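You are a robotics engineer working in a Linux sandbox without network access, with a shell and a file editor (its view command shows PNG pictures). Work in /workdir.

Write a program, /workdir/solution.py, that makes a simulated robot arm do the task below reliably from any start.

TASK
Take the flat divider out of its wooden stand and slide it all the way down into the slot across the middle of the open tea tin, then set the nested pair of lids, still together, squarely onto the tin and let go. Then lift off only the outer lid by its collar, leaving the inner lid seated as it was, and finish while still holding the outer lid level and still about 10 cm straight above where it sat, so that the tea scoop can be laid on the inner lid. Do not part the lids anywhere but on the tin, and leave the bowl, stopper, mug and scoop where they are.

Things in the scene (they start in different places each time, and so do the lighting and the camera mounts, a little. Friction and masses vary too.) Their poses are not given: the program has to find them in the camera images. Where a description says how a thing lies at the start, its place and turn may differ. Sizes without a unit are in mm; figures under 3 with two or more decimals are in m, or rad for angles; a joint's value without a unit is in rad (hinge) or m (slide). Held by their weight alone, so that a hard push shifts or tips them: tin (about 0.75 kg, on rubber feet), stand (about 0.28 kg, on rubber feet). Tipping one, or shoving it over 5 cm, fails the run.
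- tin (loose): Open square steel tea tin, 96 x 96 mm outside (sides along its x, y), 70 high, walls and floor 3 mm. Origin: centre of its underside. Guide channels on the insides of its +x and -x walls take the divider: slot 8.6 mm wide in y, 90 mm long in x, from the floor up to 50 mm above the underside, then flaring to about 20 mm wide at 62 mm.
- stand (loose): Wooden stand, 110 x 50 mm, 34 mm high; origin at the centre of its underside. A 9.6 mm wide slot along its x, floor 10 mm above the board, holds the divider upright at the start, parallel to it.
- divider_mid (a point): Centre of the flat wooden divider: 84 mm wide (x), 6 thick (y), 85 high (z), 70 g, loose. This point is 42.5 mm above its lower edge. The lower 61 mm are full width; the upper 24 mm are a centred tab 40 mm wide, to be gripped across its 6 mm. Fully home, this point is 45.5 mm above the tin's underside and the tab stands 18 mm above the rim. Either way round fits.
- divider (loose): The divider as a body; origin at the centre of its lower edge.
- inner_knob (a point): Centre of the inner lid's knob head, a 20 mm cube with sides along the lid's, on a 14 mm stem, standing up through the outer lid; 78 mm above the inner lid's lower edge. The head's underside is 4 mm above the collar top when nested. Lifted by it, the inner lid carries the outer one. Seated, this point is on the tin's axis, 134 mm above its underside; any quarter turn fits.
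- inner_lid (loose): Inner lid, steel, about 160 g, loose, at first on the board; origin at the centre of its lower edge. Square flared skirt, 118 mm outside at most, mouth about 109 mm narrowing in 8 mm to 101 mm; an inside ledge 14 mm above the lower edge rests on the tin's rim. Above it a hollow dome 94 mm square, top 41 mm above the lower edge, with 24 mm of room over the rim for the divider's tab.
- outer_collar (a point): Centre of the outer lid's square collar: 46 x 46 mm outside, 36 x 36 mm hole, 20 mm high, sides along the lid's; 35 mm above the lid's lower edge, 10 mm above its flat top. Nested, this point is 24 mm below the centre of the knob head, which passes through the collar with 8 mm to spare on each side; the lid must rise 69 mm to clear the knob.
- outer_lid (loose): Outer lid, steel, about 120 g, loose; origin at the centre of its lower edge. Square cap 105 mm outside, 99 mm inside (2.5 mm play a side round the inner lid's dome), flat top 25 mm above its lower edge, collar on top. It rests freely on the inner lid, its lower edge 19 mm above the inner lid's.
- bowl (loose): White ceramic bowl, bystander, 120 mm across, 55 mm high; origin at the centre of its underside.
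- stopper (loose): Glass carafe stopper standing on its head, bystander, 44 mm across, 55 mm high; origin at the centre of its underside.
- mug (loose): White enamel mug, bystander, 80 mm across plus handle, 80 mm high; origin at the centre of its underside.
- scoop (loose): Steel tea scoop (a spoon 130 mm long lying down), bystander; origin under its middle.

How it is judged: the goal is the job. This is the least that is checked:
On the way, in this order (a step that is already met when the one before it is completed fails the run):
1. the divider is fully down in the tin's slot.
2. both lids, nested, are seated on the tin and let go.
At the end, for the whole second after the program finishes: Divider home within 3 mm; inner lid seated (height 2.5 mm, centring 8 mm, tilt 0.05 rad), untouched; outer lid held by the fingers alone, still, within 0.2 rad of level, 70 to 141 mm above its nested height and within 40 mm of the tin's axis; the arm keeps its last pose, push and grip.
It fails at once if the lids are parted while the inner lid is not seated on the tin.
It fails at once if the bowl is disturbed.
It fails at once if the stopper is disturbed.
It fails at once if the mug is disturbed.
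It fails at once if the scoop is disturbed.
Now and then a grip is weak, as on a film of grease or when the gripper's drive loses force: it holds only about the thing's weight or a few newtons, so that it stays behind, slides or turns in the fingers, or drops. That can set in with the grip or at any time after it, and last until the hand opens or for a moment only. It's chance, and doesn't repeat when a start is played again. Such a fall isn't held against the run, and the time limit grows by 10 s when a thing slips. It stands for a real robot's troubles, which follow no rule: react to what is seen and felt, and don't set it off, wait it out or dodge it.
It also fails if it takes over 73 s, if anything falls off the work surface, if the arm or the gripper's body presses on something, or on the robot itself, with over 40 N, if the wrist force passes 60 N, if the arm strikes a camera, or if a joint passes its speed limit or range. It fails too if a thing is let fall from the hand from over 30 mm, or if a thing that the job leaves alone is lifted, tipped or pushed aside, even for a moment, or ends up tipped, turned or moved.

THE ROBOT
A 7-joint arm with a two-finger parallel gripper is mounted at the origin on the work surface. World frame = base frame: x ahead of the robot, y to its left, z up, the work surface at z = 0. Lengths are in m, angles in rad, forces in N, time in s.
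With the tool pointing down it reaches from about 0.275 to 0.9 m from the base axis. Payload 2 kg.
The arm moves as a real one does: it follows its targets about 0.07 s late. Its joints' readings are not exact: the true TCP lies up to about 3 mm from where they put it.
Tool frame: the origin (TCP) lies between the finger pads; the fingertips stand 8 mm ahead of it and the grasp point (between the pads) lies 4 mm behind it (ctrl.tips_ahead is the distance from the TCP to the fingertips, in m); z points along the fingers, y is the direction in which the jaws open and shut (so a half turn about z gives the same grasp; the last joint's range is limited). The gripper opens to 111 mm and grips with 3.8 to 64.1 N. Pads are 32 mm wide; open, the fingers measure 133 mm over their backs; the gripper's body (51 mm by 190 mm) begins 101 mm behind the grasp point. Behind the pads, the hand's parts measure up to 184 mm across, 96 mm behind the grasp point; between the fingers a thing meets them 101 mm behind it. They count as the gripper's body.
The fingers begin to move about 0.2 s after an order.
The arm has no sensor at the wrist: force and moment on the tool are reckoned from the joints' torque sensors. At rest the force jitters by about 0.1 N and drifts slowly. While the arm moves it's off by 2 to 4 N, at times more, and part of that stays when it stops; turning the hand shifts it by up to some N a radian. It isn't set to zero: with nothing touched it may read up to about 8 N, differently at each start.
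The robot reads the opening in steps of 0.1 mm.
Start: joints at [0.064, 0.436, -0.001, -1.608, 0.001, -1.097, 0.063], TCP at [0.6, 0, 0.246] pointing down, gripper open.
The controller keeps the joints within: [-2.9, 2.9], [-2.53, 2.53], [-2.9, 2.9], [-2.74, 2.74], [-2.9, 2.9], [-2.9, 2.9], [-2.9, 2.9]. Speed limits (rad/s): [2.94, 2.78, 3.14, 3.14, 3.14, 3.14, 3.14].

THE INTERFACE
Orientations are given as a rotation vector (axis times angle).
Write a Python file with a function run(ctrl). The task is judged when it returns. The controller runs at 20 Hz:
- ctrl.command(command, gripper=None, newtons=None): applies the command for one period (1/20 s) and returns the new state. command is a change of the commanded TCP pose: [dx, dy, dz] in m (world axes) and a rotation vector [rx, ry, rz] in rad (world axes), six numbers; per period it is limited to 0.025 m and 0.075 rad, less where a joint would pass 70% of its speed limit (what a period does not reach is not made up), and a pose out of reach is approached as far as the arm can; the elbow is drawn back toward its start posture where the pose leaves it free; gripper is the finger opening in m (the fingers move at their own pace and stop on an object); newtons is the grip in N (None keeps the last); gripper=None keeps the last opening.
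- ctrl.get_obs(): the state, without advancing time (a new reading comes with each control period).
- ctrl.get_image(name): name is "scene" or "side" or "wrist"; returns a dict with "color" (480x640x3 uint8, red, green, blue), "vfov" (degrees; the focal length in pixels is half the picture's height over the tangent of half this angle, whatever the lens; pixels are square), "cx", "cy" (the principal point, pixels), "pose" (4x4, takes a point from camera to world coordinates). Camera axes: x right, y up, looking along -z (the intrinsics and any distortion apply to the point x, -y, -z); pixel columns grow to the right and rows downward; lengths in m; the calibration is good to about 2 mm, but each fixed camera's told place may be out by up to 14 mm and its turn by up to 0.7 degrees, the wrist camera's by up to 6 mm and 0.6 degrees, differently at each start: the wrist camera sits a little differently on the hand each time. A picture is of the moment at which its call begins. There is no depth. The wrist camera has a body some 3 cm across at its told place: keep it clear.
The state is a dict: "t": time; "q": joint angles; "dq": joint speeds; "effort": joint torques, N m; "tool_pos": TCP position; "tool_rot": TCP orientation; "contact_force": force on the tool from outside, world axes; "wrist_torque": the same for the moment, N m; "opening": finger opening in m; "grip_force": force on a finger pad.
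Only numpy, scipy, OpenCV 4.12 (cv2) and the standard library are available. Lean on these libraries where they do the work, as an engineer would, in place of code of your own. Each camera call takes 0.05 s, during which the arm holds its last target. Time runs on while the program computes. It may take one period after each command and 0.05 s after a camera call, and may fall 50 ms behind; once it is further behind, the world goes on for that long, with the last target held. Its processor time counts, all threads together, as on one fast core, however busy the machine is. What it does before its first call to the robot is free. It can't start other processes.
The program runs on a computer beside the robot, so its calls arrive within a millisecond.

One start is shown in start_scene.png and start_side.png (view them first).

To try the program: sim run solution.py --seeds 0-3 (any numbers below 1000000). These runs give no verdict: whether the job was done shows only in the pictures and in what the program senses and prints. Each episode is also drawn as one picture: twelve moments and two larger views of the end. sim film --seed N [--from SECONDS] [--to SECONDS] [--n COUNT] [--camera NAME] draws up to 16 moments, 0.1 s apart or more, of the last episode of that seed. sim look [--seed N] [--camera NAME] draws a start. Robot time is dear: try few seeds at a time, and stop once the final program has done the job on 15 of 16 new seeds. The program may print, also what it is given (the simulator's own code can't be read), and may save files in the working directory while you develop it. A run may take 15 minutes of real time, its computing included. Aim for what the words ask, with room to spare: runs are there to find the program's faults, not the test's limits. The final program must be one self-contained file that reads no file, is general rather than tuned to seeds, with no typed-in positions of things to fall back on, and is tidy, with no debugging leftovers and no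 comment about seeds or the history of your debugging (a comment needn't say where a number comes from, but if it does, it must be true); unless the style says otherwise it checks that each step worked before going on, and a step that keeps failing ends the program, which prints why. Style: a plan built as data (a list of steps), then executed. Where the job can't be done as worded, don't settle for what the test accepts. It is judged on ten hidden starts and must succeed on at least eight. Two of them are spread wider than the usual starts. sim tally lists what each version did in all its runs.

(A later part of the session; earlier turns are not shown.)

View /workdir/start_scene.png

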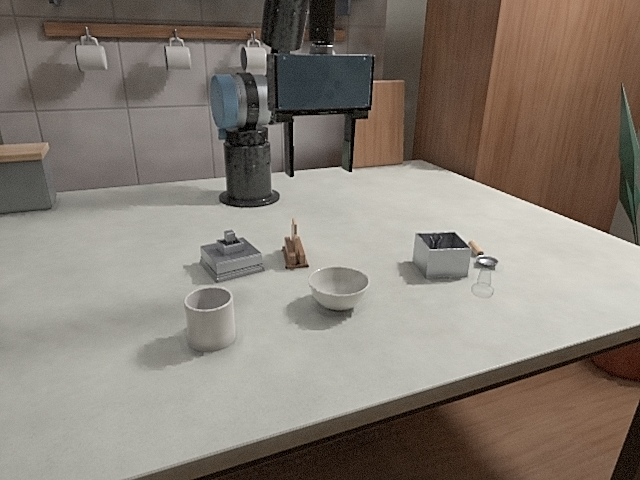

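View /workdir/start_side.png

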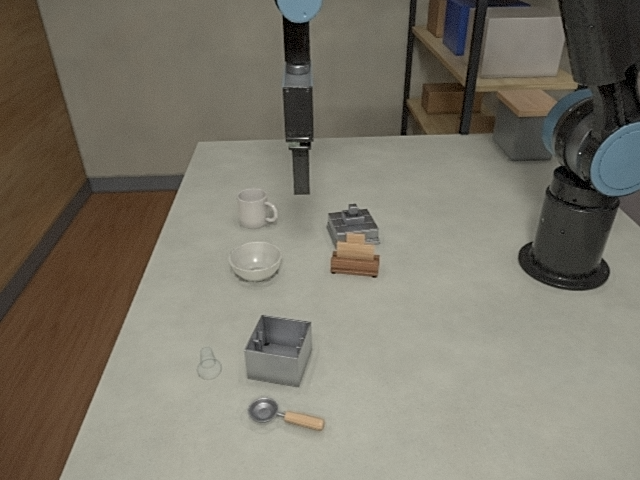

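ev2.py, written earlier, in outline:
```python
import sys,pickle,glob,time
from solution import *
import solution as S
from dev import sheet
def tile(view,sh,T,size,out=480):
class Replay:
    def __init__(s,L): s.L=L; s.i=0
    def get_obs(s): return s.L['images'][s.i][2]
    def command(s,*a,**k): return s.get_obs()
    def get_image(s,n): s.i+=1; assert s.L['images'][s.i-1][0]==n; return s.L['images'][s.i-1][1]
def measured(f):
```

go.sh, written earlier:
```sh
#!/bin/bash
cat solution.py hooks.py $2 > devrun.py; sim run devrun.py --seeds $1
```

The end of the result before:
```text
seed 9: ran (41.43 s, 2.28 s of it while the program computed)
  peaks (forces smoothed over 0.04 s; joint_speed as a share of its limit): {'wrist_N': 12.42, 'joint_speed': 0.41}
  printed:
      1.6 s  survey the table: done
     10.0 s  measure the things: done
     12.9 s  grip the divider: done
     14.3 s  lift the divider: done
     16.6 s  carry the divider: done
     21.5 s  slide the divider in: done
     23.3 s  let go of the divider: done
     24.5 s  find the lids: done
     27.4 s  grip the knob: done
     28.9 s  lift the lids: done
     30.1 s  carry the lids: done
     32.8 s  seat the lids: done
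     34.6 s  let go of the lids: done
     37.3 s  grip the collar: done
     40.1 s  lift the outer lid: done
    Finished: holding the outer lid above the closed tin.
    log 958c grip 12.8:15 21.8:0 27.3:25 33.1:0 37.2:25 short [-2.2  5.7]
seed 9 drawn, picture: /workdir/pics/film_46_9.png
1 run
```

```bash
cd /workdir; sed -n '/^# -* arm/,$p' solution.py; awk 'length>120{print FILENAME": "FNR}' solution.py; wc -l solution.py
```

```bash
cd /workdir; ./go.sh 11-18 | grep -vE ": done|drawn|printed"
```

```text
# -------------------------------------------------------------------- arm

PERIOD = 0.05
OPEN = 0.111
CAMERAS = ("wrist", "scene", "side")


class Arm:
    """Smooth, force-guarded motion, and a watch on whatever the fingers hold."""

    def __init__(self, ctrl):
        self.ctrl = ctrl
        self.state = ctrl.get_obs()
        self.target = self.tool
        self.corrections = {name: np.eye(4) for name in CAMERAS}
        self.width = None   # of the thing held
        self.newtons = 0
        self.weak = False   # whether the present grip has lost force at some time

    @property
    def tool(self):
        return pose(self.state["tool_pos"], self.state["tool_rot"])

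    @property
    def force(self):
        return np.array(self.state["contact_force"])

    def send(self, move=(0, 0, 0), turn=(0, 0, 0), **fingers):
        self.state = self.ctrl.command([*move, *turn], **fingers)
        if self.width:
            self.weak |= self.state["grip_force"] < 0.88 * self.newtons
            if self.state["opening"] < self.width - 3 * MM:
                self.width = None
                raise Failure("it slipped out of the fingers")

    def wait(self, seconds):
        for _ in range(round(seconds / PERIOD)):
            self.send()

    def step_to(self, T):
        move, turn = T[:3, 3] - self.target[:3, 3], rotvec_of(T @ inv(self.target))
        self.target = T
        self.send(move, turn)

    def move(self, goal, speed=0.4, ramp=0.35, limit=None, give=False, while_firm=False):
        """Go straight to the goal. Stop, and return True, if the force changes by more than the limit.

        With `give`, yield a few millimetres to a sideways push. With `while_firm`, stop if the grip weakens.
        """
        start, rest, aside = self.target, self.force, np.zeros(3)
        move, turn = goal[:3, 3] - start[:3, 3], rotvec_of(goal @ inv(start))
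        turn_rate = 1.4 if norm(turn[:2]) < 0.2 else 1.1
        cruise = max(norm(move) / speed, norm(turn) / turn_rate, ramp)
        rates = np.convolve(np.ones(int(np.ceil(cruise / PERIOD))), np.hanning(round(ramp / PERIOD) + 2)[1:-1])
        for part in np.cumsum(rates) / rates.sum():
            push = (self.force - rest) * (1, 1, 0)
            if give and norm(push) > 1.8:
                aside = np.clip(aside + 0.5 * MM * push / norm(push), -5 * MM, 5 * MM)
            T = pose(rotvec=turn * part) @ start
            T[:3, 3] = start[:3, 3] + move * part + aside
            self.step_to(T)
            if limit and norm(self.force - rest) > limit:
                self.relieve(move / (norm(move) + 1e-9), rest)
                return True
            if while_firm and self.weak:
                return False
        if norm(T[:3, 3] - self.tool[:3, 3]) > 8 * MM or norm(rotvec_of(T @ inv(self.tool))) > 0.05:
            self.settle()
        return False

    def relieve(self, direction, rest):
        """After running into something, draw back until the push on it is gone."""
        back = max((self.target[:3, 3] - self.tool[:3, 3]) @ direction, 0) + 0.5 * MM
        for _ in range(5):
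            self.step_to(pose(-back * direction) @ self.target)
            self.wait(0.1)
            if (rest - self.force) @ direction < 2:
                break
            back = 0.4 * MM

    def settle(self):
        """Let the arm catch up, then take out what it still lacks of its target."""
        self.wait(0.15)
        for _ in range(8):
            lack, turn = self.target[:3, 3] - self.tool[:3, 3], rotvec_of(self.target @ inv(self.tool))
            if norm(lack * (1, 1, 0.4)) < 0.6 * MM and norm(turn) < 0.005:
                return
            self.send(0.5 * lack, 0.5 * turn)
            self.wait(0.1)
        if norm(lack) > 3 * MM or norm(turn) > 0.03:
            raise Failure("the arm does not reach its target")

    def rise(self, z, **how):
        if self.target[2, 3] < z - MM:
            self.move(at_height(self.target, z), **how)

    def set_opening(self, opening, wait=False):
        self.width, self.weak = None, False
        self.send(gripper=opening)
        for _ in range(30 if wait else 0):
            if abs(self.state["opening"] - opening) < 2 * MM:
                break
            self.send()

    def close_on(self, width, newtons):
        self.send(gripper=0.0, newtons=newtons)
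        openings = []
        while len(openings) < 40 and not (len(openings) > 7 and np.ptp(openings[-3:]) < 0.25 * MM):
            self.send()
            openings.append(self.state["opening"])
        if not width - 4.5 * MM < openings[-1] < width + 2.5 * MM:
            raise Failure(f"the fingers stopped at {openings[-1] / MM:.1f} mm, not at {width / MM:.0f} mm")
        self.width, self.newtons = openings[-1], newtons

    def look(self, cameras=CAMERAS):
        views = []
        for name in cameras:
            self.state = self.ctrl.get_obs()
            views.append(View(name, self.ctrl.get_image(name), self.state, self.corrections))
        return views


# ------------------------------------------------------------------ grips

# `tool` is the hand's pose in the thing's frame; `room` is how much wider the fingers open to get there.
Grip = namedtuple("Grip", "tool width room newtons on_edges", defaults=[False])


def top_grips(height, width, newtons, turns):
    return [Grip(shift(z=height * MM, yaw=2 * np.pi * k / turns) @ DOWN, width * MM, 24 * MM, newtons)
            for k in range(turns)]


def edge_grips(spot, width, toward, angles):
    """Grips across the divider's edges from one face, the fingertips reaching just short of the other.

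    The hand leans toward a direction in the divider's plane and stands at one of the angles to that plane.
    """
    grips, toward = [], np.array(toward, float)
    for angle, face, turn in itertools.product(np.radians(angles), (1, -1), (1, -1)):
        normal = np.array([0, face, 0])
        back = np.cos(angle) * toward + np.sin(angle) * normal
        tip_edge = np.cos(angle) * normal - np.sin(angle) * toward
        corner_to_middle = 16 * tip_edge * (angle < QUARTER - 0.1)
        tool = pose((spot - 2.5 * normal + corner_to_middle + 8 * back) * MM)
        tool[:3, :3] = np.c_[turn * tip_edge, np.cross(-back, turn * tip_edge), -back]
        grips.append(Grip(tool, width * MM, 16 * MM, 40, True))
    return grips


KNOB_GRIPS = top_grips(78, 20, 25, 4)
COLLAR_GRIPS = top_grips(38.5, 46, 25, 4)
TAB_GRIPS = top_grips(59, 6, 15, 2)
AWKWARD_TAB_GRIPS = top_grips(81, 6, 25, 2) + edge_grips((0, 0, 77), 40, (0, 0, 1), (20, 35, 50))
LAYING_GRIPS = edge_grips((0, 0, 80), 40, (0, 0, 1), (50, 70, 90)) + [
    grip for s in (1, -1) for spot, width, toward in (((0, 0, 30 + 18 * s), 84, (0, 0, s)), ((0, 0, 35), 84, (0, 0, s)),
                                                      ((0, 0, 42.5), 85, (s, 0, 0)))
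    for grip in edge_grips(spot, width, toward, (30, 50, 70, 90))]


def hand_segments(opening):
    """Lines along the tool axis that trace the fingers, the gripper's body and the camera."""
    half = opening / MM / 2
    sides = [s * (half + d) for s in (1, -1) for d in (0, 5.5, 11)]
    fronts = np.vstack([grid(span(16, 8), sides, [8]), grid(span(32, 8), span(104, 8), [-92]),
                        grid((50, 70, 90), span(24, 12), [-165])]) * MM
    return fronts, fronts - (0, 0, 0.11)


def twist_of(tool):
    """The hand's turn about the vertical, counted without passing behind the last joint's range."""
    return azimuth(tool) + wrapped(yaw_of(tool @ DOWN) - azimuth(tool))


# -------------------------------------------------------------------- job

SURVEY_POSES = [shift(x, 0, z) @ DOWN for x, z in ((0.45, 0.5), (0.55, 0.5), (0.4, 0.42), (0.5, 0.58))]
CLEAR = 0.105        # the height at which a carried thing passes over all that stands on the table
LIFT = 0.1           # of the outer lid, at the end
LAST_REGRIP = 62     # seconds; later than this there is no time to grip the outer lid anew


class Job:
    """What is known of the things, and the steps of the task. A pose of None has to be looked for."""

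    def __init__(self, ctrl):
        self.arm = Arm(ctrl)
        self.first_view = self.arm.look(["wrist"])[0]
        self.overview = None
        self.tin = self.stand = self.divider = self.lids = self.outer = None
        self.grip = self.goal = None
        self.in_hand = None      # the held thing's pose in the tool frame
        self.taken_from = None   # where it lay when it was gripped
        self.last_at = None      # where it was last known to be
        self.misses = 0          # failed landings with the present grip
        self.surveys = itertools.cycle(SURVEY_POSES)

    # ---- looking

    def obstacles(self, *names):
        shapes = {"tin": TIN, "stand": STAND, "lids": LIDS}
        return [(getattr(self, name), shapes[name].boxes) for name in names if getattr(self, name) is not None]

    @cached_property
    def bystanders(self):
        """The bowl and the mug as obstacles, if the very first picture shows them."""
        found = [(max(candidates(self.first_view, shape, 0.1), key=lambda c: c[0], default=(0, None)), shape)
                 for shape in (BOWL, MUG)]
        return [(T, shape.boxes) for (s, T), shape in found if s > WELL_SEEN]

    def view_from_above(self, T, height=0.135, cameras=CAMERAS):
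        """Pictures with the wrist camera over T and the hand turned along it."""
        self.travel(at_height(level(T) @ shift(x=-0.03), height) @ DOWN)
        self.arm.wait(0.2)
        return self.arm.look(cameras)

    def close_look(self, shape, T):
        yaw = np.clip(twist_of(self.arm.target), azimuth(T) - 1, azimuth(T) + 1)
        middle = squared(shift(*apply(T, shape.middle), yaw_of(T)), QUARTER, yaw)
        return self.view_from_above(middle, max(self.skyline(), apply(T, shape.points)[:, 2].max()) + 0.04)

    def find(self, shape, expected, places, fall):
        """Look for a thing where it is expected, if anywhere; then in its usual places and round where it fell."""
        if expected is not None:
            views = self.close_look(shape, expected)
            T = relocate(views, shape, expected)
            if score(views, shape, T) > WELL_SEEN:
                return views, T
            places, self.last_at = places + [T], expected
        near = self.last_at[:3, 3]
        views = self.view_from_above(shift(np.clip(near[0], 0.4, 0.62), near[1]), 0.33)
        T = best_of(views, shape, [relocate(views, shape, T) for T in places] + [hunt(views, shape, near, *fall)])
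        views += self.close_look(shape, T)
        T = fit(views, shape, T, FREE)
        if score(views, shape, T) < SEEN:
            raise Failure("it is not to be seen")
        return views, T

    def left_behind(self):
        """The pose that the last thing gripped was taken from, if it was lost or let go over that place."""
        return self.taken_from if apart(self.taken_from, self.last_at) < 0.015 else None

    def survey(self):
        self.arm.set_opening(0.01)
        self.arm.move(next(self.surveys))
        self.arm.wait(0.2)
        self.overview = self.arm.look()
        self.arm.set_opening(OPEN)
        self.arm.corrections.update({name: np.eye(4) for name in CAMERAS})
        self.tin, self.lids, self.stand = find_all(self.overview[0])

    def measure(self):
        """Look closely at each thing, and fit their poses together with those of the cameras."""
        lids, tin, stand = squared(self.lids, QUARTER, 0), squared(self.tin, QUARTER, 0), squared(self.stand, np.pi)
        across_stand = squared(stand @ shift(yaw=QUARTER), np.pi)
        across_tin = squared(tin @ shift(yaw=QUARTER), np.pi, yaw_of(across_stand))
        lid_views, tin_views, stand_views = (
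            [self.view_from_above(T, cameras=["wrist"])[0] for T in poses]
            for poses in ([lids], [tin, across_tin], [across_stand, stand]))

        tin = Thing(TIN, register_wrist(tin_views, tin), tin_views)
        lids = Thing(LIDS, locate(lid_views, LIDS, lids, 0.024), lid_views)
        stand = Thing(FULL_STAND, locate(stand_views, FULL_STAND, stand, 0.024), stand_views)
        shape = DIVIDER.among([(stand.pose, STAND.boxes)])
        divider = Thing(shape, locate(stand_views, shape, stand.pose @ IN_STAND, 4 * MM), stand_views)
        things = [tin, lids, divider]
        for view in self.overview[1:]:
            register_fixed(view, things)
        for thing in things:
            thing.views = thing.views + self.overview[1:]
        fixed = (8 * MM,) * 3 + (0.007,) * 3
        adjust(things, {"wrist": (4 * MM,) * 3 + (0.005,) * 3, "scene": fixed, "side": fixed})
        if min(score(t.views, t.shape, t.pose) for t in things) < (SEEN + WELL_SEEN) / 2:
            raise Failure("the close views do not bear out the survey")
        self.tin = max((tin.pose, tin.pose @ shift(yaw=QUARTER)), key=lambda T: guide_evidence(tin_views, T))
        self.lids, self.stand, self.divider = lids.pose, stand.pose, divider.pose

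    # ---- choosing grips

    def clutter(self, points):
        """For each point, whether the first survey picture leaves it open that something stands there."""
        view = self.overview[0]
        return (view.most_near(view.edge_strength, points, 4) > 0.03) | ~view.in_sight(points)

    def hand_cost(self, tool, opening, obstacles):
        """How awkward a hand pose is; infinite if it is out of reach or would hit something."""
        tilt, twist = tilt_of(tool @ DOWN), abs(twist_of(tool) - azimuth(tool))
        wrist_radius = norm(apply(tool, np.array([0, 0, -0.35]))[:2])
        if tilt > 0.95 or twist > 2.4 or not 0.28 < wrist_radius < 0.88:
            return np.inf
        fronts, backs = (apply(tool, p) for p in hand_segments(opening))
        margin = np.outer((-1, 1), (2.5 * MM, 2.5 * MM, 0))
        if fronts[:, 2].min() < -3 * MM or blocked(fronts, backs, [(T, b + margin) for T, b in obstacles]).any():
            return np.inf
        return tilt + 0.2 * twist + 5 * max(wrist_radius - 0.7, 0)

    def choose(self, T, grips, goals, obstacles):
        """The easiest (grip, goal) by which a thing at T can be taken and put at a goal, or None."""
        best, least = None, np.inf
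        for grip in grips:
            pick, opening = T @ grip.tool, grip.width + grip.room
            cost = self.hand_cost(pick, opening, obstacles)
            if cost >= least:
                continue
            cost += 0.2 * abs(twist_of(pick) - twist_of(self.arm.target))
            if grip.on_edges:
                points = apply(pick, np.linspace(*hand_segments(opening), 6).reshape(-1, 3))
                cost += 1 + 4 * self.clutter(points[points[:, 2] < 0.09]).mean()
            for goal in goals:
                place = shift(z=6 * MM) @ goal @ grip.tool
                turn = abs(twist_of(place) - twist_of(pick))
                total = cost + 0.2 * turn + self.hand_cost(place, opening, obstacles)
                if turn < 2.6 and total < least:
                    best, least = (grip, goal), total
< truncated lines 315-327 >
...7 if tilted else 0.035)
        if tilted or apart(goal, arm.target) > 0.05:
            arm.rise(over)
            if goal[2, 3] < over:
                arm.move(at_height(goal, over))
        arm.move(goal)

    def take(self, T, choice):
        arm = self.arm
        self.taken_from, self.last_at, self.misses = T, T, 0
        if choice is None:
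            raise Failure("there is no way to grip it where it lies")
        self.grip, self.goal = choice
        tool = T @ self.grip.tool
        arm.set_opening(self.grip.width + self.grip.room)
        self.travel(tool @ shift(z=-0.045))
        arm.settle()
        if arm.move(tool @ shift(z=-5 * MM), speed=0.045 if self.grip.on_edges else 0.07, ramp=0.2, limit=10):
            raise Failure("the fingers met something on the way in")
        if not self.grip.on_edges:
            arm.move(tool, speed=0.015, ramp=0.1, limit=6)
        else:
            arm.move(tool @ shift(z=3 * MM), speed=0.008, ramp=0.1, limit=5)
        arm.close_on(self.grip.width, self.grip.newtons)
        self.in_hand = inv(arm.tool) @ T

    def put(self, T, **how):
        """Move the thing held to a pose; True if it met something on the way."""
        try:
            return self.arm.move(T @ inv(self.in_hand), **how)
        finally:
            self.last_at = self.arm.tool @ self.in_hand

    def check_hold(self, shape):
        """Look at the thing in the hand, and note it if it has slid or turned between the pads."""
        self.arm.wait(0.15)
        views = self.arm.look()
        tool = views[0].tool
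        T = tool @ self.in_hand
        down = tool[2, :3] * -0.014
        found = search(views, shape, T, (down[0] + span(0.016, 2 * MM), NONE, down[2] + span(0.02, 2 * MM)),
                       (NONE, span(0.48, 0.06), NONE), tool)
        to_thing = np.abs(self.in_hand[:3, :3].T)
        doubt = (*to_thing @ (3 * MM, 0.3 * MM, 3 * MM), *to_thing @ (0.003, 0.05, 0.003))
        self.in_hand = inv(tool) @ unless_moved(views, shape, T, fit(views, shape, found, doubt))
        return views

    def hoist(self, shape, **how):
        """Raise the thing held, straight up, to where it can be carried to its goal."""
        T = self.arm.target @ self.in_hand
        over_goal = at_height(self.goal, CLEAR) @ inv(self.in_hand)
        rise = max(CLEAR - shape.lowest(T), over_goal[2, 3] - self.arm.target[2, 3])
        return rise > 3 * MM and self.put(shift(z=rise) @ T, speed=0.12, limit=15, **how)

    def put_back(self, tool, why):
        """Lower the hand to where it took the thing, let go, and fail."""
        height = self.arm.target[2, 3] - tool[2, 3]
        if height < 0.03 or not self.arm.move(shift(z=0.025) @ tool, speed=0.04, ramp=0.2, limit=6):
            self.arm.move(shift(z=1.5 * MM) @ tool, speed=0.025, ramp=0.1, limit=6)
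        self.let_go()
        raise Failure(why)

    def lift(self, shape):
        start = self.arm.target
        stuck = self.hoist(shape, while_firm=True)
        if stuck or self.arm.weak:
            self.put_back(start, "it is stuck" if stuck else "the grip is weak")
        self.check_hold(shape)

    def carry(self, shape):
        self.hoist(shape)
        if self.put(at_height(self.goal, CLEAR), speed=0.28, ramp=0.45, limit=15):
            raise Failure("it met something on the way")

    def lower(self, stages, tolerance):
        """Lower the thing onto its goal until it is felt to land, giving way where a flare pushes it aside.

        A stage is (height above the goal in mm, speed).
        """
        for height, speed in stages:
            T = at_height(self.arm.target @ self.in_hand, self.goal[2, 3] + height * MM)
            if self.put(T, speed=speed, ramp=0.15, limit=7, give=True):
                break
        short = self.last_at[2, 3] - self.goal[2, 3]
        if short > tolerance:
            self.misses += 1
            self.put(at_height(self.arm.target @ self.in_hand, CLEAR), speed=0.1)
            raise Failure(f"it stopped {short / MM:.0f} mm too high")

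    def line_up_with_tin(self, shape):
        """Bring the thing held to just above the rim. After a miss, aim a little to one side, then the other."""
        views = self.check_hold(shape)
        partly_hidden = TIN.among([(views[0].tool @ self.in_hand, shape.boxes)])
        tin = unless_moved(views, partly_hidden, self.tin, locate(views, partly_hidden, self.tin, 10 * MM))
        aside = shift(x={1: 2.5, 2: -5}.get(self.misses, 0) * MM)
        self.goal, self.tin = tin @ aside @ inv(self.tin) @ self.goal, tin
        self.put(at_height(self.goal, self.tin[2, 3] + 0.078), speed=0.08, ramp=0.2, limit=10)
        self.arm.settle()

    def let_go(self):
        """Open the fingers and draw them back clear of the thing."""
        arm = self.arm
        arm.set_opening(self.grip.width + self.grip.room, wait=True)
        arm.move(arm.target @ shift(z=-0.04), speed=0.2, ramp=0.2)
        arm.set_opening(OPEN)
        self.grip = None

    # ---- the divider

    def divider_is_home(self):
        if self.divider is None:
            return False
        off = inv(self.tin @ HOME) @ self.divider
        return bool(np.all(np.abs(off[:3, 3]) < (6 * MM, 5 * MM, 5 * MM)) and abs(off[0, 0]) > 0.99
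                    and tilt_of(off) < 0.1)

    def find_divider(self, expected=None):
        expected = self.left_behind() if expected is None else expected
        places = [self.tin @ HOME, self.stand @ IN_STAND]
        _, self.divider = self.find(DIVIDER.among(self.obstacles("tin", "stand", "lids")), expected, places, DIVIDER_FALL)

    def grip_for_slot(self, T):
        goals = [self.tin @ shift(yaw=yaw) @ HOME for yaw in (0, np.pi)]
        obstacles = self.obstacles("tin", "stand", "lids")
        return (self.choose(T, TAB_GRIPS, goals, obstacles)
                or self.choose(T, AWKWARD_TAB_GRIPS, goals, obstacles + self.bystanders))

    def divider_is_handy(self):
        return self.divider is not None and (self.divider_is_home() or bool(self.grip_for_slot(self.divider)))

    def open_places(self, near):
        """Poses for the divider to lie flat in the open, from which a tilt of the hand stands it in the slot."""
        spots = grid(np.arange(0.36, 0.68, 0.02), span(0.36, 0.02), [3 * MM])
        footprint = grid(span(0.07, 0.014), np.arange(-0.02, 0.16, 0.015), NONE)
        places = []
        for yaw in yaw_of(self.tin) + np.array([0, np.pi]):
            points = spots[:, None] + apply(shift(yaw=yaw), footprint)
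            clutter = self.clutter(points.reshape(-1, 3)).reshape(len(spots), -1).mean(1)
            order = np.argsort(norm(spots - near[:3, 3], axis=1))
            for spot in spots[order[clutter[order] < 0.01]][:60:3]:
                flat = shift(*spot, yaw) @ FLAT
                if all(self.grip_for_slot(flat @ shift(x=x, z=0.012)) for x in (-0.012, 0.012)):
                    places += [flat, flat @ shift(yaw=np.pi)]
                    break
        return places

    def grip_fallen_divider(self):
        """A fallen divider that cannot be put straight into the slot is first laid flat in the open."""
        T, self.divider = self.divider, None
        obstacles = self.obstacles("tin", "stand", "lids") + self.bystanders
        self.take(T, self.choose(T, LAYING_GRIPS, self.open_places(T), obstacles))
        points = apply(T, DIVIDER.points)
        for place, boxes in self.bystanders:
            if blocked(points, points + (0, 0, CLEAR), [(place, boxes)]).any():   # it lies under a rim
                away = (points.mean(0) - place[:3, 3]) * (1, 1, 0)
                self.put(pose(0.035 * away / norm(away) + (0, 0, 2 * MM)) @ T, speed=0.05, limit=6)

    def lay_divider_down(self):
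        self.lower(((15, 0.1), (3, 0.02)), 20 * MM)
        self.let_go()
        self.find_divider(self.goal)

    def grip_divider(self):
        T, self.divider = self.divider, None
        self.take(T, self.grip_for_slot(T))

    def lift_divider(self):
        self.lift(DIVIDER)

    def carry_divider(self):
        self.carry(DIVIDER)

    def insert_divider(self):
        self.line_up_with_tin(DIVIDER)
        to_floor = () if self.grip.on_edges else ((-4, 0.01),)
        self.lower(((42, 0.022), (6, 0.06)) + to_floor, 20 * MM)

    def release_divider(self):
        self.let_go()
        self.find_divider(self.goal)
        if not self.divider_is_home():
            raise Failure("the divider is not all the way down")

    # ---- the lids

    def is_seated(self, inner_lid):
        off = inv(self.tin @ SEATED) @ inner_lid
        return norm(off[:2, 3]) < 6 * MM and abs(off[2, 3]) < 3.5 * MM and tilt_of(off) < 0.045

    def lids_are_seated(self):
        return self.lids is not None and self.is_seated(self.lids)

    def find_lids(self):
        expected = self.left_behind() if self.lids is None else self.lids
        shape = LIDS.among(self.obstacles("tin", "stand"))
        views, T = self.find(shape, expected, [self.tin @ SEATED], LIDS_FALL)
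        T = level(T) if tilt_of(T) < 0.03 else T
        play = (1.5 * MM, 1.5 * MM, 0, 0, 0, 0.02)
        self.outer = fit(views, OUTER.among([(T, INNER.boxes)]), T @ NESTED, play)
        self.lids = fit(views, INNER.among([(self.outer, OUTER.boxes)]), T, play)

    def grip_knob(self):
        goals = [self.tin @ shift(yaw=k * QUARTER) @ SEATED for k in range(4)]
        T, self.lids = self.lids, None
        self.take(T, self.choose(T, KNOB_GRIPS, goals, self.obstacles("tin", "stand")))

    def lift_lids(self):
        self.lift(LIDS)

    def carry_lids(self):
        self.carry(LIDS)

    def seat_lids(self):
        self.line_up_with_tin(LIDS)
        self.lower(((5, 0.02), (-4, 0.01)), 6 * MM)

    def release_lids(self):
        self.let_go()
        self.lids = self.goal
        self.find_lids()
        if not self.lids_are_seated():
            raise Failure("the lids are not seated")

    # ---- the outer lid

    def inner_lid_stayed(self, views):
        shape = INNER.among([(views[0].tool @ self.in_hand, OUTER.boxes)])
        found = search(views, shape, self.lids, (NONE, NONE, np.arange(0, LIFT + 0.01, 2 * MM)))
        T = unless_moved(views, shape, self.lids, fit(views, shape, found, FREE))
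        return score(views, shape, T) > SEEN and self.is_seated(T)

    def find_outer(self):
        shape = OUTER.among([(self.lids, INNER.boxes)] + self.obstacles("tin", "stand"))
        _, T = self.find(shape, self.lids @ NESTED, [], OUTER_FALL)
        self.outer = level(T) if tilt_of(T) < 0.03 else T

    def grip_collar(self):
        T, self.outer = self.outer, None
        goal = shift(z=LIFT) @ squared(self.lids, QUARTER, yaw_of(T)) @ NESTED
        self.take(T, self.choose(T, COLLAR_GRIPS, [goal], self.obstacles("tin", "stand")))

    def lift_outer(self):
        arm = self.arm
        start, gripped, may_regrip = arm.target, self.in_hand, arm.state["t"] < LAST_REGRIP
        T = start @ gripped
        for height, speed in ((T[2, 3] + 0.025, 0.035), (self.goal[2, 3], 0.1)):
            if self.put(at_height(T, height), speed=speed, ramp=0.25, limit=8, while_firm=may_regrip):
                self.put_back(start, "it is stuck")
            if may_regrip and arm.weak:
                self.put_back(start, "the grip is weak")
        self.put(self.goal, speed=0.1, ramp=0.2)
        views = self.check_hold(OUTER)
        nested = shift(z=-LIFT) @ self.goal @ inv(self.in_hand)
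        if not self.inner_lid_stayed(views):
            self.put_back(nested, "the inner lid has left its seat")
        slid = inv(gripped) @ self.in_hand
        if norm(slid[:3, 3]) > 3 * MM or tilt_of(slid) > 0.05:
            self.put(self.goal, speed=0.1, ramp=0.2)
            if may_regrip:
                self.put_back(nested, "the outer lid is sliding in the fingers")
        arm.wait(PERIOD)
        if may_regrip and arm.weak:
            self.put_back(nested, "the grip is weak")


# ------------------------------------------------------------------- plan

# A step is passed over if `done` holds. One that fails is repeated if the thing is still in the hand;
# otherwise the plan goes on from the step named in `fall_back`.
Step = namedtuple("Step", "name action fall_back done", defaults=[lambda job: False])
TRIES = 4

PLAN = [
    Step("survey the table", Job.survey, "survey the table"),
    Step("measure the things", Job.measure, "survey the table"),
    Step("find the divider", Job.find_divider, "find the divider", lambda job: job.divider is not None),
    Step("grip the fallen divider", Job.grip_fallen_divider, "find the divider", Job.divider_is_handy),
    Step("lift the fallen divider", Job.lift_divider, "find the divider", Job.divider_is_handy),
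    Step("carry it into the open", Job.carry_divider, "find the divider", Job.divider_is_handy),
    Step("lay it down flat", Job.lay_divider_down, "find the divider", Job.divider_is_handy),
    Step("grip the divider", Job.grip_divider, "find the divider", Job.divider_is_home),
    Step("lift the divider", Job.lift_divider, "find the divider", Job.divider_is_home),
    Step("carry the divider", Job.carry_divider, "find the divider", Job.divider_is_home),
    Step("slide the divider in", Job.insert_divider, "find the divider", Job.divider_is_home),
    Step("let go of the divider", Job.release_divider, "find the divider", Job.divider_is_home),
    Step("find the lids", Job.find_lids, "find the lids"),
    Step("grip the knob", Job.grip_knob, "find the lids", Job.lids_are_seated),
    Step("lift the lids", Job.lift_lids, "find the lids", Job.lids_are_seated),
    Step("carry the lids", Job.carry_lids, "find the lids", Job.lids_are_seated),
    Step("seat the lids", Job.seat_lids, "find the lids", Job.lids_are_seated),
    Step("let go of the lids", Job.release_lids, "find the lids", Job.lids_are_seated),
    Step("find the outer lid", Job.find_outer, "find the outer lid", lambda job: job.outer is not None),
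    Step("grip the collar", Job.grip_collar, "find the outer lid"),
    Step("lift the outer lid", Job.lift_outer, "find the outer lid"),
]


def run(ctrl):
    job, failures, index = Job(ctrl), Counter(), 0
    names = [step.name for step in PLAN]
    while index < len(PLAN):
        step = PLAN[index]
        try:
            if not step.done(job):
                step.action(job)
                print(f"{job.arm.state['t']:5.1f} s  {step.name}: done")
            index += 1
        except Failure as why:
            print(f"{job.arm.state['t']:5.1f} s  {step.name}: failed, {why}")
            failures[step.name] += 1
            if failures[step.name] >= TRIES:
                print(f"Giving up: '{step.name}' failed {TRIES} times, last because {why}.")
                return
            if not job.arm.width:
                if job.grip:
                    job.let_go()
                index = names.index(step.fall_back)
    print("Finished: holding the outer lid above the closed tin.")
solution.py: 973
1171 solution.py
```

```text
seed 11: ran (41.47 s, 2.27 s of it while the program computed)
  peaks (forces smoothed over 0.04 s; joint_speed as a share of its limit): {'wrist_N': 10.46, 'joint_speed': 0.48}
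            moved? DIVIDER True [ 0.4  0.1 -5.7] r[-0.   0.8 -0. ] 0.53 0.61
    Finished: holding the outer lid above the closed tin.
    log 24da grip 12.8:15 20.8:0 26.2:25 32.7:0 37.3:25 37.6:23 short [-1.  -0.5]
seed 12: ran (42.48 s, 2.33 s of it while the program computed)
  peaks (forces smoothed over 0.04 s; joint_speed as a share of its limit): {'wrist_N': 9.2, 'joint_speed': 0.42}
    Finished: holding the outer lid above the closed tin.
    log ed78 grip 13.1:15 21.5:0 27.5:25 34.1:0 38.3:25 short [1.9 0.6]
seed 13: ran (42.05 s, 2.15 s of it while the program computed)
  peaks (forces smoothed over 0.04 s; joint_speed as a share of its limit): {'wrist_N': 15.01, 'joint_speed': 0.42}
    Finished: holding the outer lid above the closed tin.
    log fb0d grip 13.0:15 21.2:0 26.7:25 33.3:0 37.9:25 short [1.3 0.1]
seed 14: ran (40.72 s, 2.17 s of it while the program computed)
  peaks (forces smoothed over 0.04 s; joint_speed as a share of its limit): {'wrist_N': 12.15, 'joint_speed': 0.39}
    Finished: holding the outer lid above the closed tin.
    log 1e04 grip 12.5:15 20.9:0 26.4:25 32.5:0 36.5:25 short [0.5 1.2]
seed 15: ran (41.53 s, 2.02 s of it while the program computed)
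  peaks (forces smoothed over 0.04 s; joint_speed as a share of its limit): {'wrist_N': 11.95, 'joint_speed': 0.53}
            moved? LIDS True [-0.5 -1.3  1.1] r[ 0.5 -0.1 -0. ] 0.48 0.56
    Finished: holding the outer lid above the closed tin.
    log 726b grip 12.8:15 20.9:0 26.5:25 32.9:0 37.4:25 short [1.4 1.4]
seed 16: ran (42.64 s, 2.24 s of it while the program computed)
  peaks (forces smoothed over 0.04 s; joint_speed as a share of its limit): {'wrist_N': 7.71, 'joint_speed': 0.43}
    Finished: holding the outer lid above the closed tin.
    log 232b grip 13.2:15 21.9:0 27.4:25 33.8:0 38.5:25 short [-0.5  1.5]
seed 17: ran (40.26 s, 2.16 s of it while the program computed)
  peaks (forces smoothed over 0.04 s; joint_speed as a share of its limit): {'wrist_N': 11.84, 'joint_speed': 0.5}
    Finished: holding the outer lid above the closed tin.
    log f84f grip 12.4:15 20.3:0 25.6:25 32.0:0 36.1:25 short [0.  0.2]
seed 18: ran (48.07 s, 2.37 s of it while the program computed)
  peaks (forces smoothed over 0.04 s; joint_speed as a share of its limit): {'wrist_N': 27.0, 'joint_speed': 0.51}
            moved? LIDS True [-0.7 -0.8  2.4] r[ 0.2  0.4 -0.1] 0.48 0.57
     40.4 s  lift the outer lid: failed, the grip is weak
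    Finished: holding the outer lid above the closed tin.
    log 5cab grip 12.8:15 20.9:0 26.5:25 33.0:0 37.6:25 38.3:17 38.3:12 38.4:25 39.8:0 44.0:25 short [0.4 1.9]
8 run
```

```bash
cd /workdir; cat > stats.py <<'E'
from ev2 import *
import collections
class Rp(Replay):
    pass
for f in sorted(glob.glob('data/run_*')):
    L=pickle.load(open(f,'rb'))
    if L['images'][1][0]!='wrist': L['images'].insert(0,L['images'][0]); off=1
    else: off=0
    j=Job(Replay(L)); j.survey(); sv=[score(j.overview[:1],sh,T) for sh,T in ((TIN,j.tin),(LIDS,j.lids),(FULL_STAND,j.stand))]
    v=j.overview[0]; w=v.tones[...,1]/(v.tones[...,0]+20); w=np.float32(w-np.median(w[:240:4,::4])); warm=v.most_near(w,j.stand[None,:3,3]+(0,0,.047),2)[0]
    es=[v.most_near(v.edge_strength,T[None,:3,3]+(0,0,.04),16)[0] for T in (j.tin,j.lids)]
    j.measure()
    tv=[View(n,im,o,j.arm.corrections) for n,im,o in L['images'][5:7]]
    g=guide_evidence(tv,j.tin)/guide_evidence(tv,j.tin@shift(yaw=QUARTER))
    sh=DIVIDER.among(j.obstacles('tin','stand','lids')); vs=tv[:1]+j.overview[1:]
    empty=score(vs,sh,relocate(vs,sh,j.tin@HOME))
    out=[]
    for (t,nm,T,idx,C,_),(who,s) in zip(L['fits'],L.get('scores',[])):
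        if who in('find','release_divider','examine_lids','inner_lid_stayed') and apart(T,j.tin)<.01:
            o=inv(j.tin@(HOME if nm=='DIVIDER' else SEATED if nm!='OUTER' else SEATED@NESTED))@T; out.append('%s %.2f z%.1f xy%.1f t%.3f'%(nm[:3],s,o[2,3]*1e3,norm(o[:2,3])*1e3,tilt_of(o)))
    print(f[-8:-4],np.array(sv)*100,'warm %.2f edge %.2f guide %.0f empty %.2f'%(warm,min(es),g,empty),[len(j.bystanders)] if not off else '',' | '.join(out[:3]))
E
python3 stats.py; python3 -c "
import pickle,cv2,numpy as np
ims=[pickle.load(open(f'data/run_{k}.pkl','rb'))['images'][1][1]['color'][:360,:,::-1] for k in '5cab f84f 232b 726b 1e04 fb0d'.split()]
cv2.imwrite('m.png',np.vstack([np.hstack(ims[:3]),np.hstack(ims[3:])]))"
```

View /workdir/m.png

```text
07f8 [53.9 57.1 56.2] warm 0.38 edge 0.18 guide 7 empty 0.13  DIV 0.48 z-2.0 xy3.6 t0.050 | LID 0.56 z0.2 xy0.3 t0.018 | OUT 0.56 z0.1 xy2.0 t0.006
Traceback (most recent call last):
  File "/workdir/stats.py", line 9, in <module>
    j=Job(Replay(L)); j.survey(); sv=[score(j.overview[:1],sh,T) for sh,T in ((TIN,j.tin),(LIDS,j.lids),(FULL_STAND,j.stand))]
                      ~~~~~~~~^^
  File "/workdir/solution.py", line 772, in survey
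    self.arm.move(next(self.surveys))
    ~~~~~~~~~~~~~^^^^^^^^^^^^^^^^^^^^
  File "/workdir/solution.py", line 595, in move
    self.settle()
    ~~~~~~~~~~~^^
  File "/workdir/solution.py", line 618, in settle
    raise Failure("the arm does not reach its target")
solution.Failure: the arm does not reach its target
```

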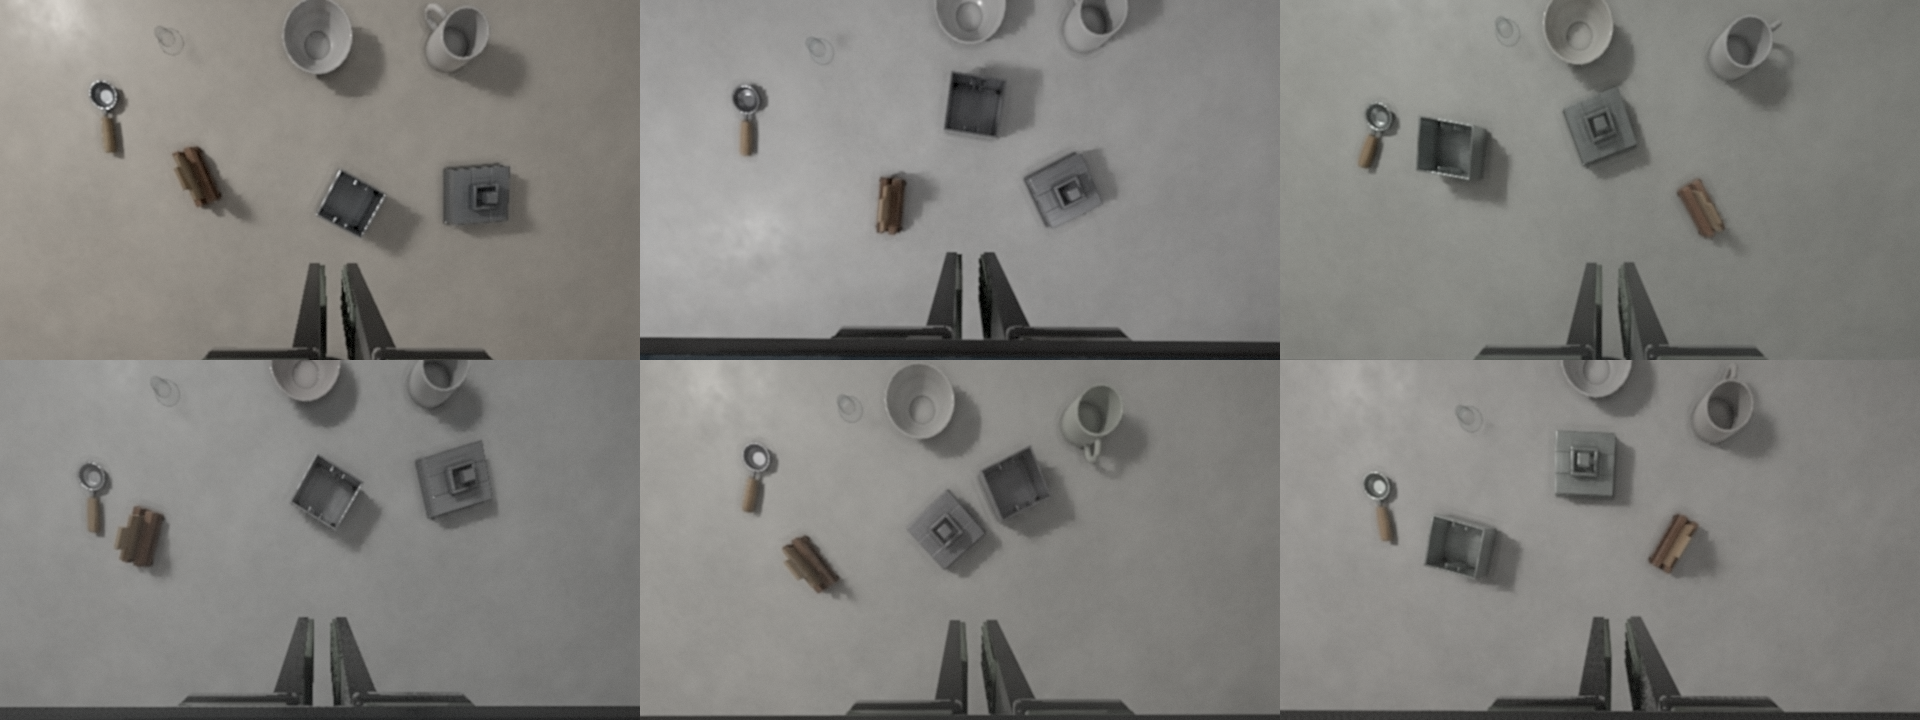

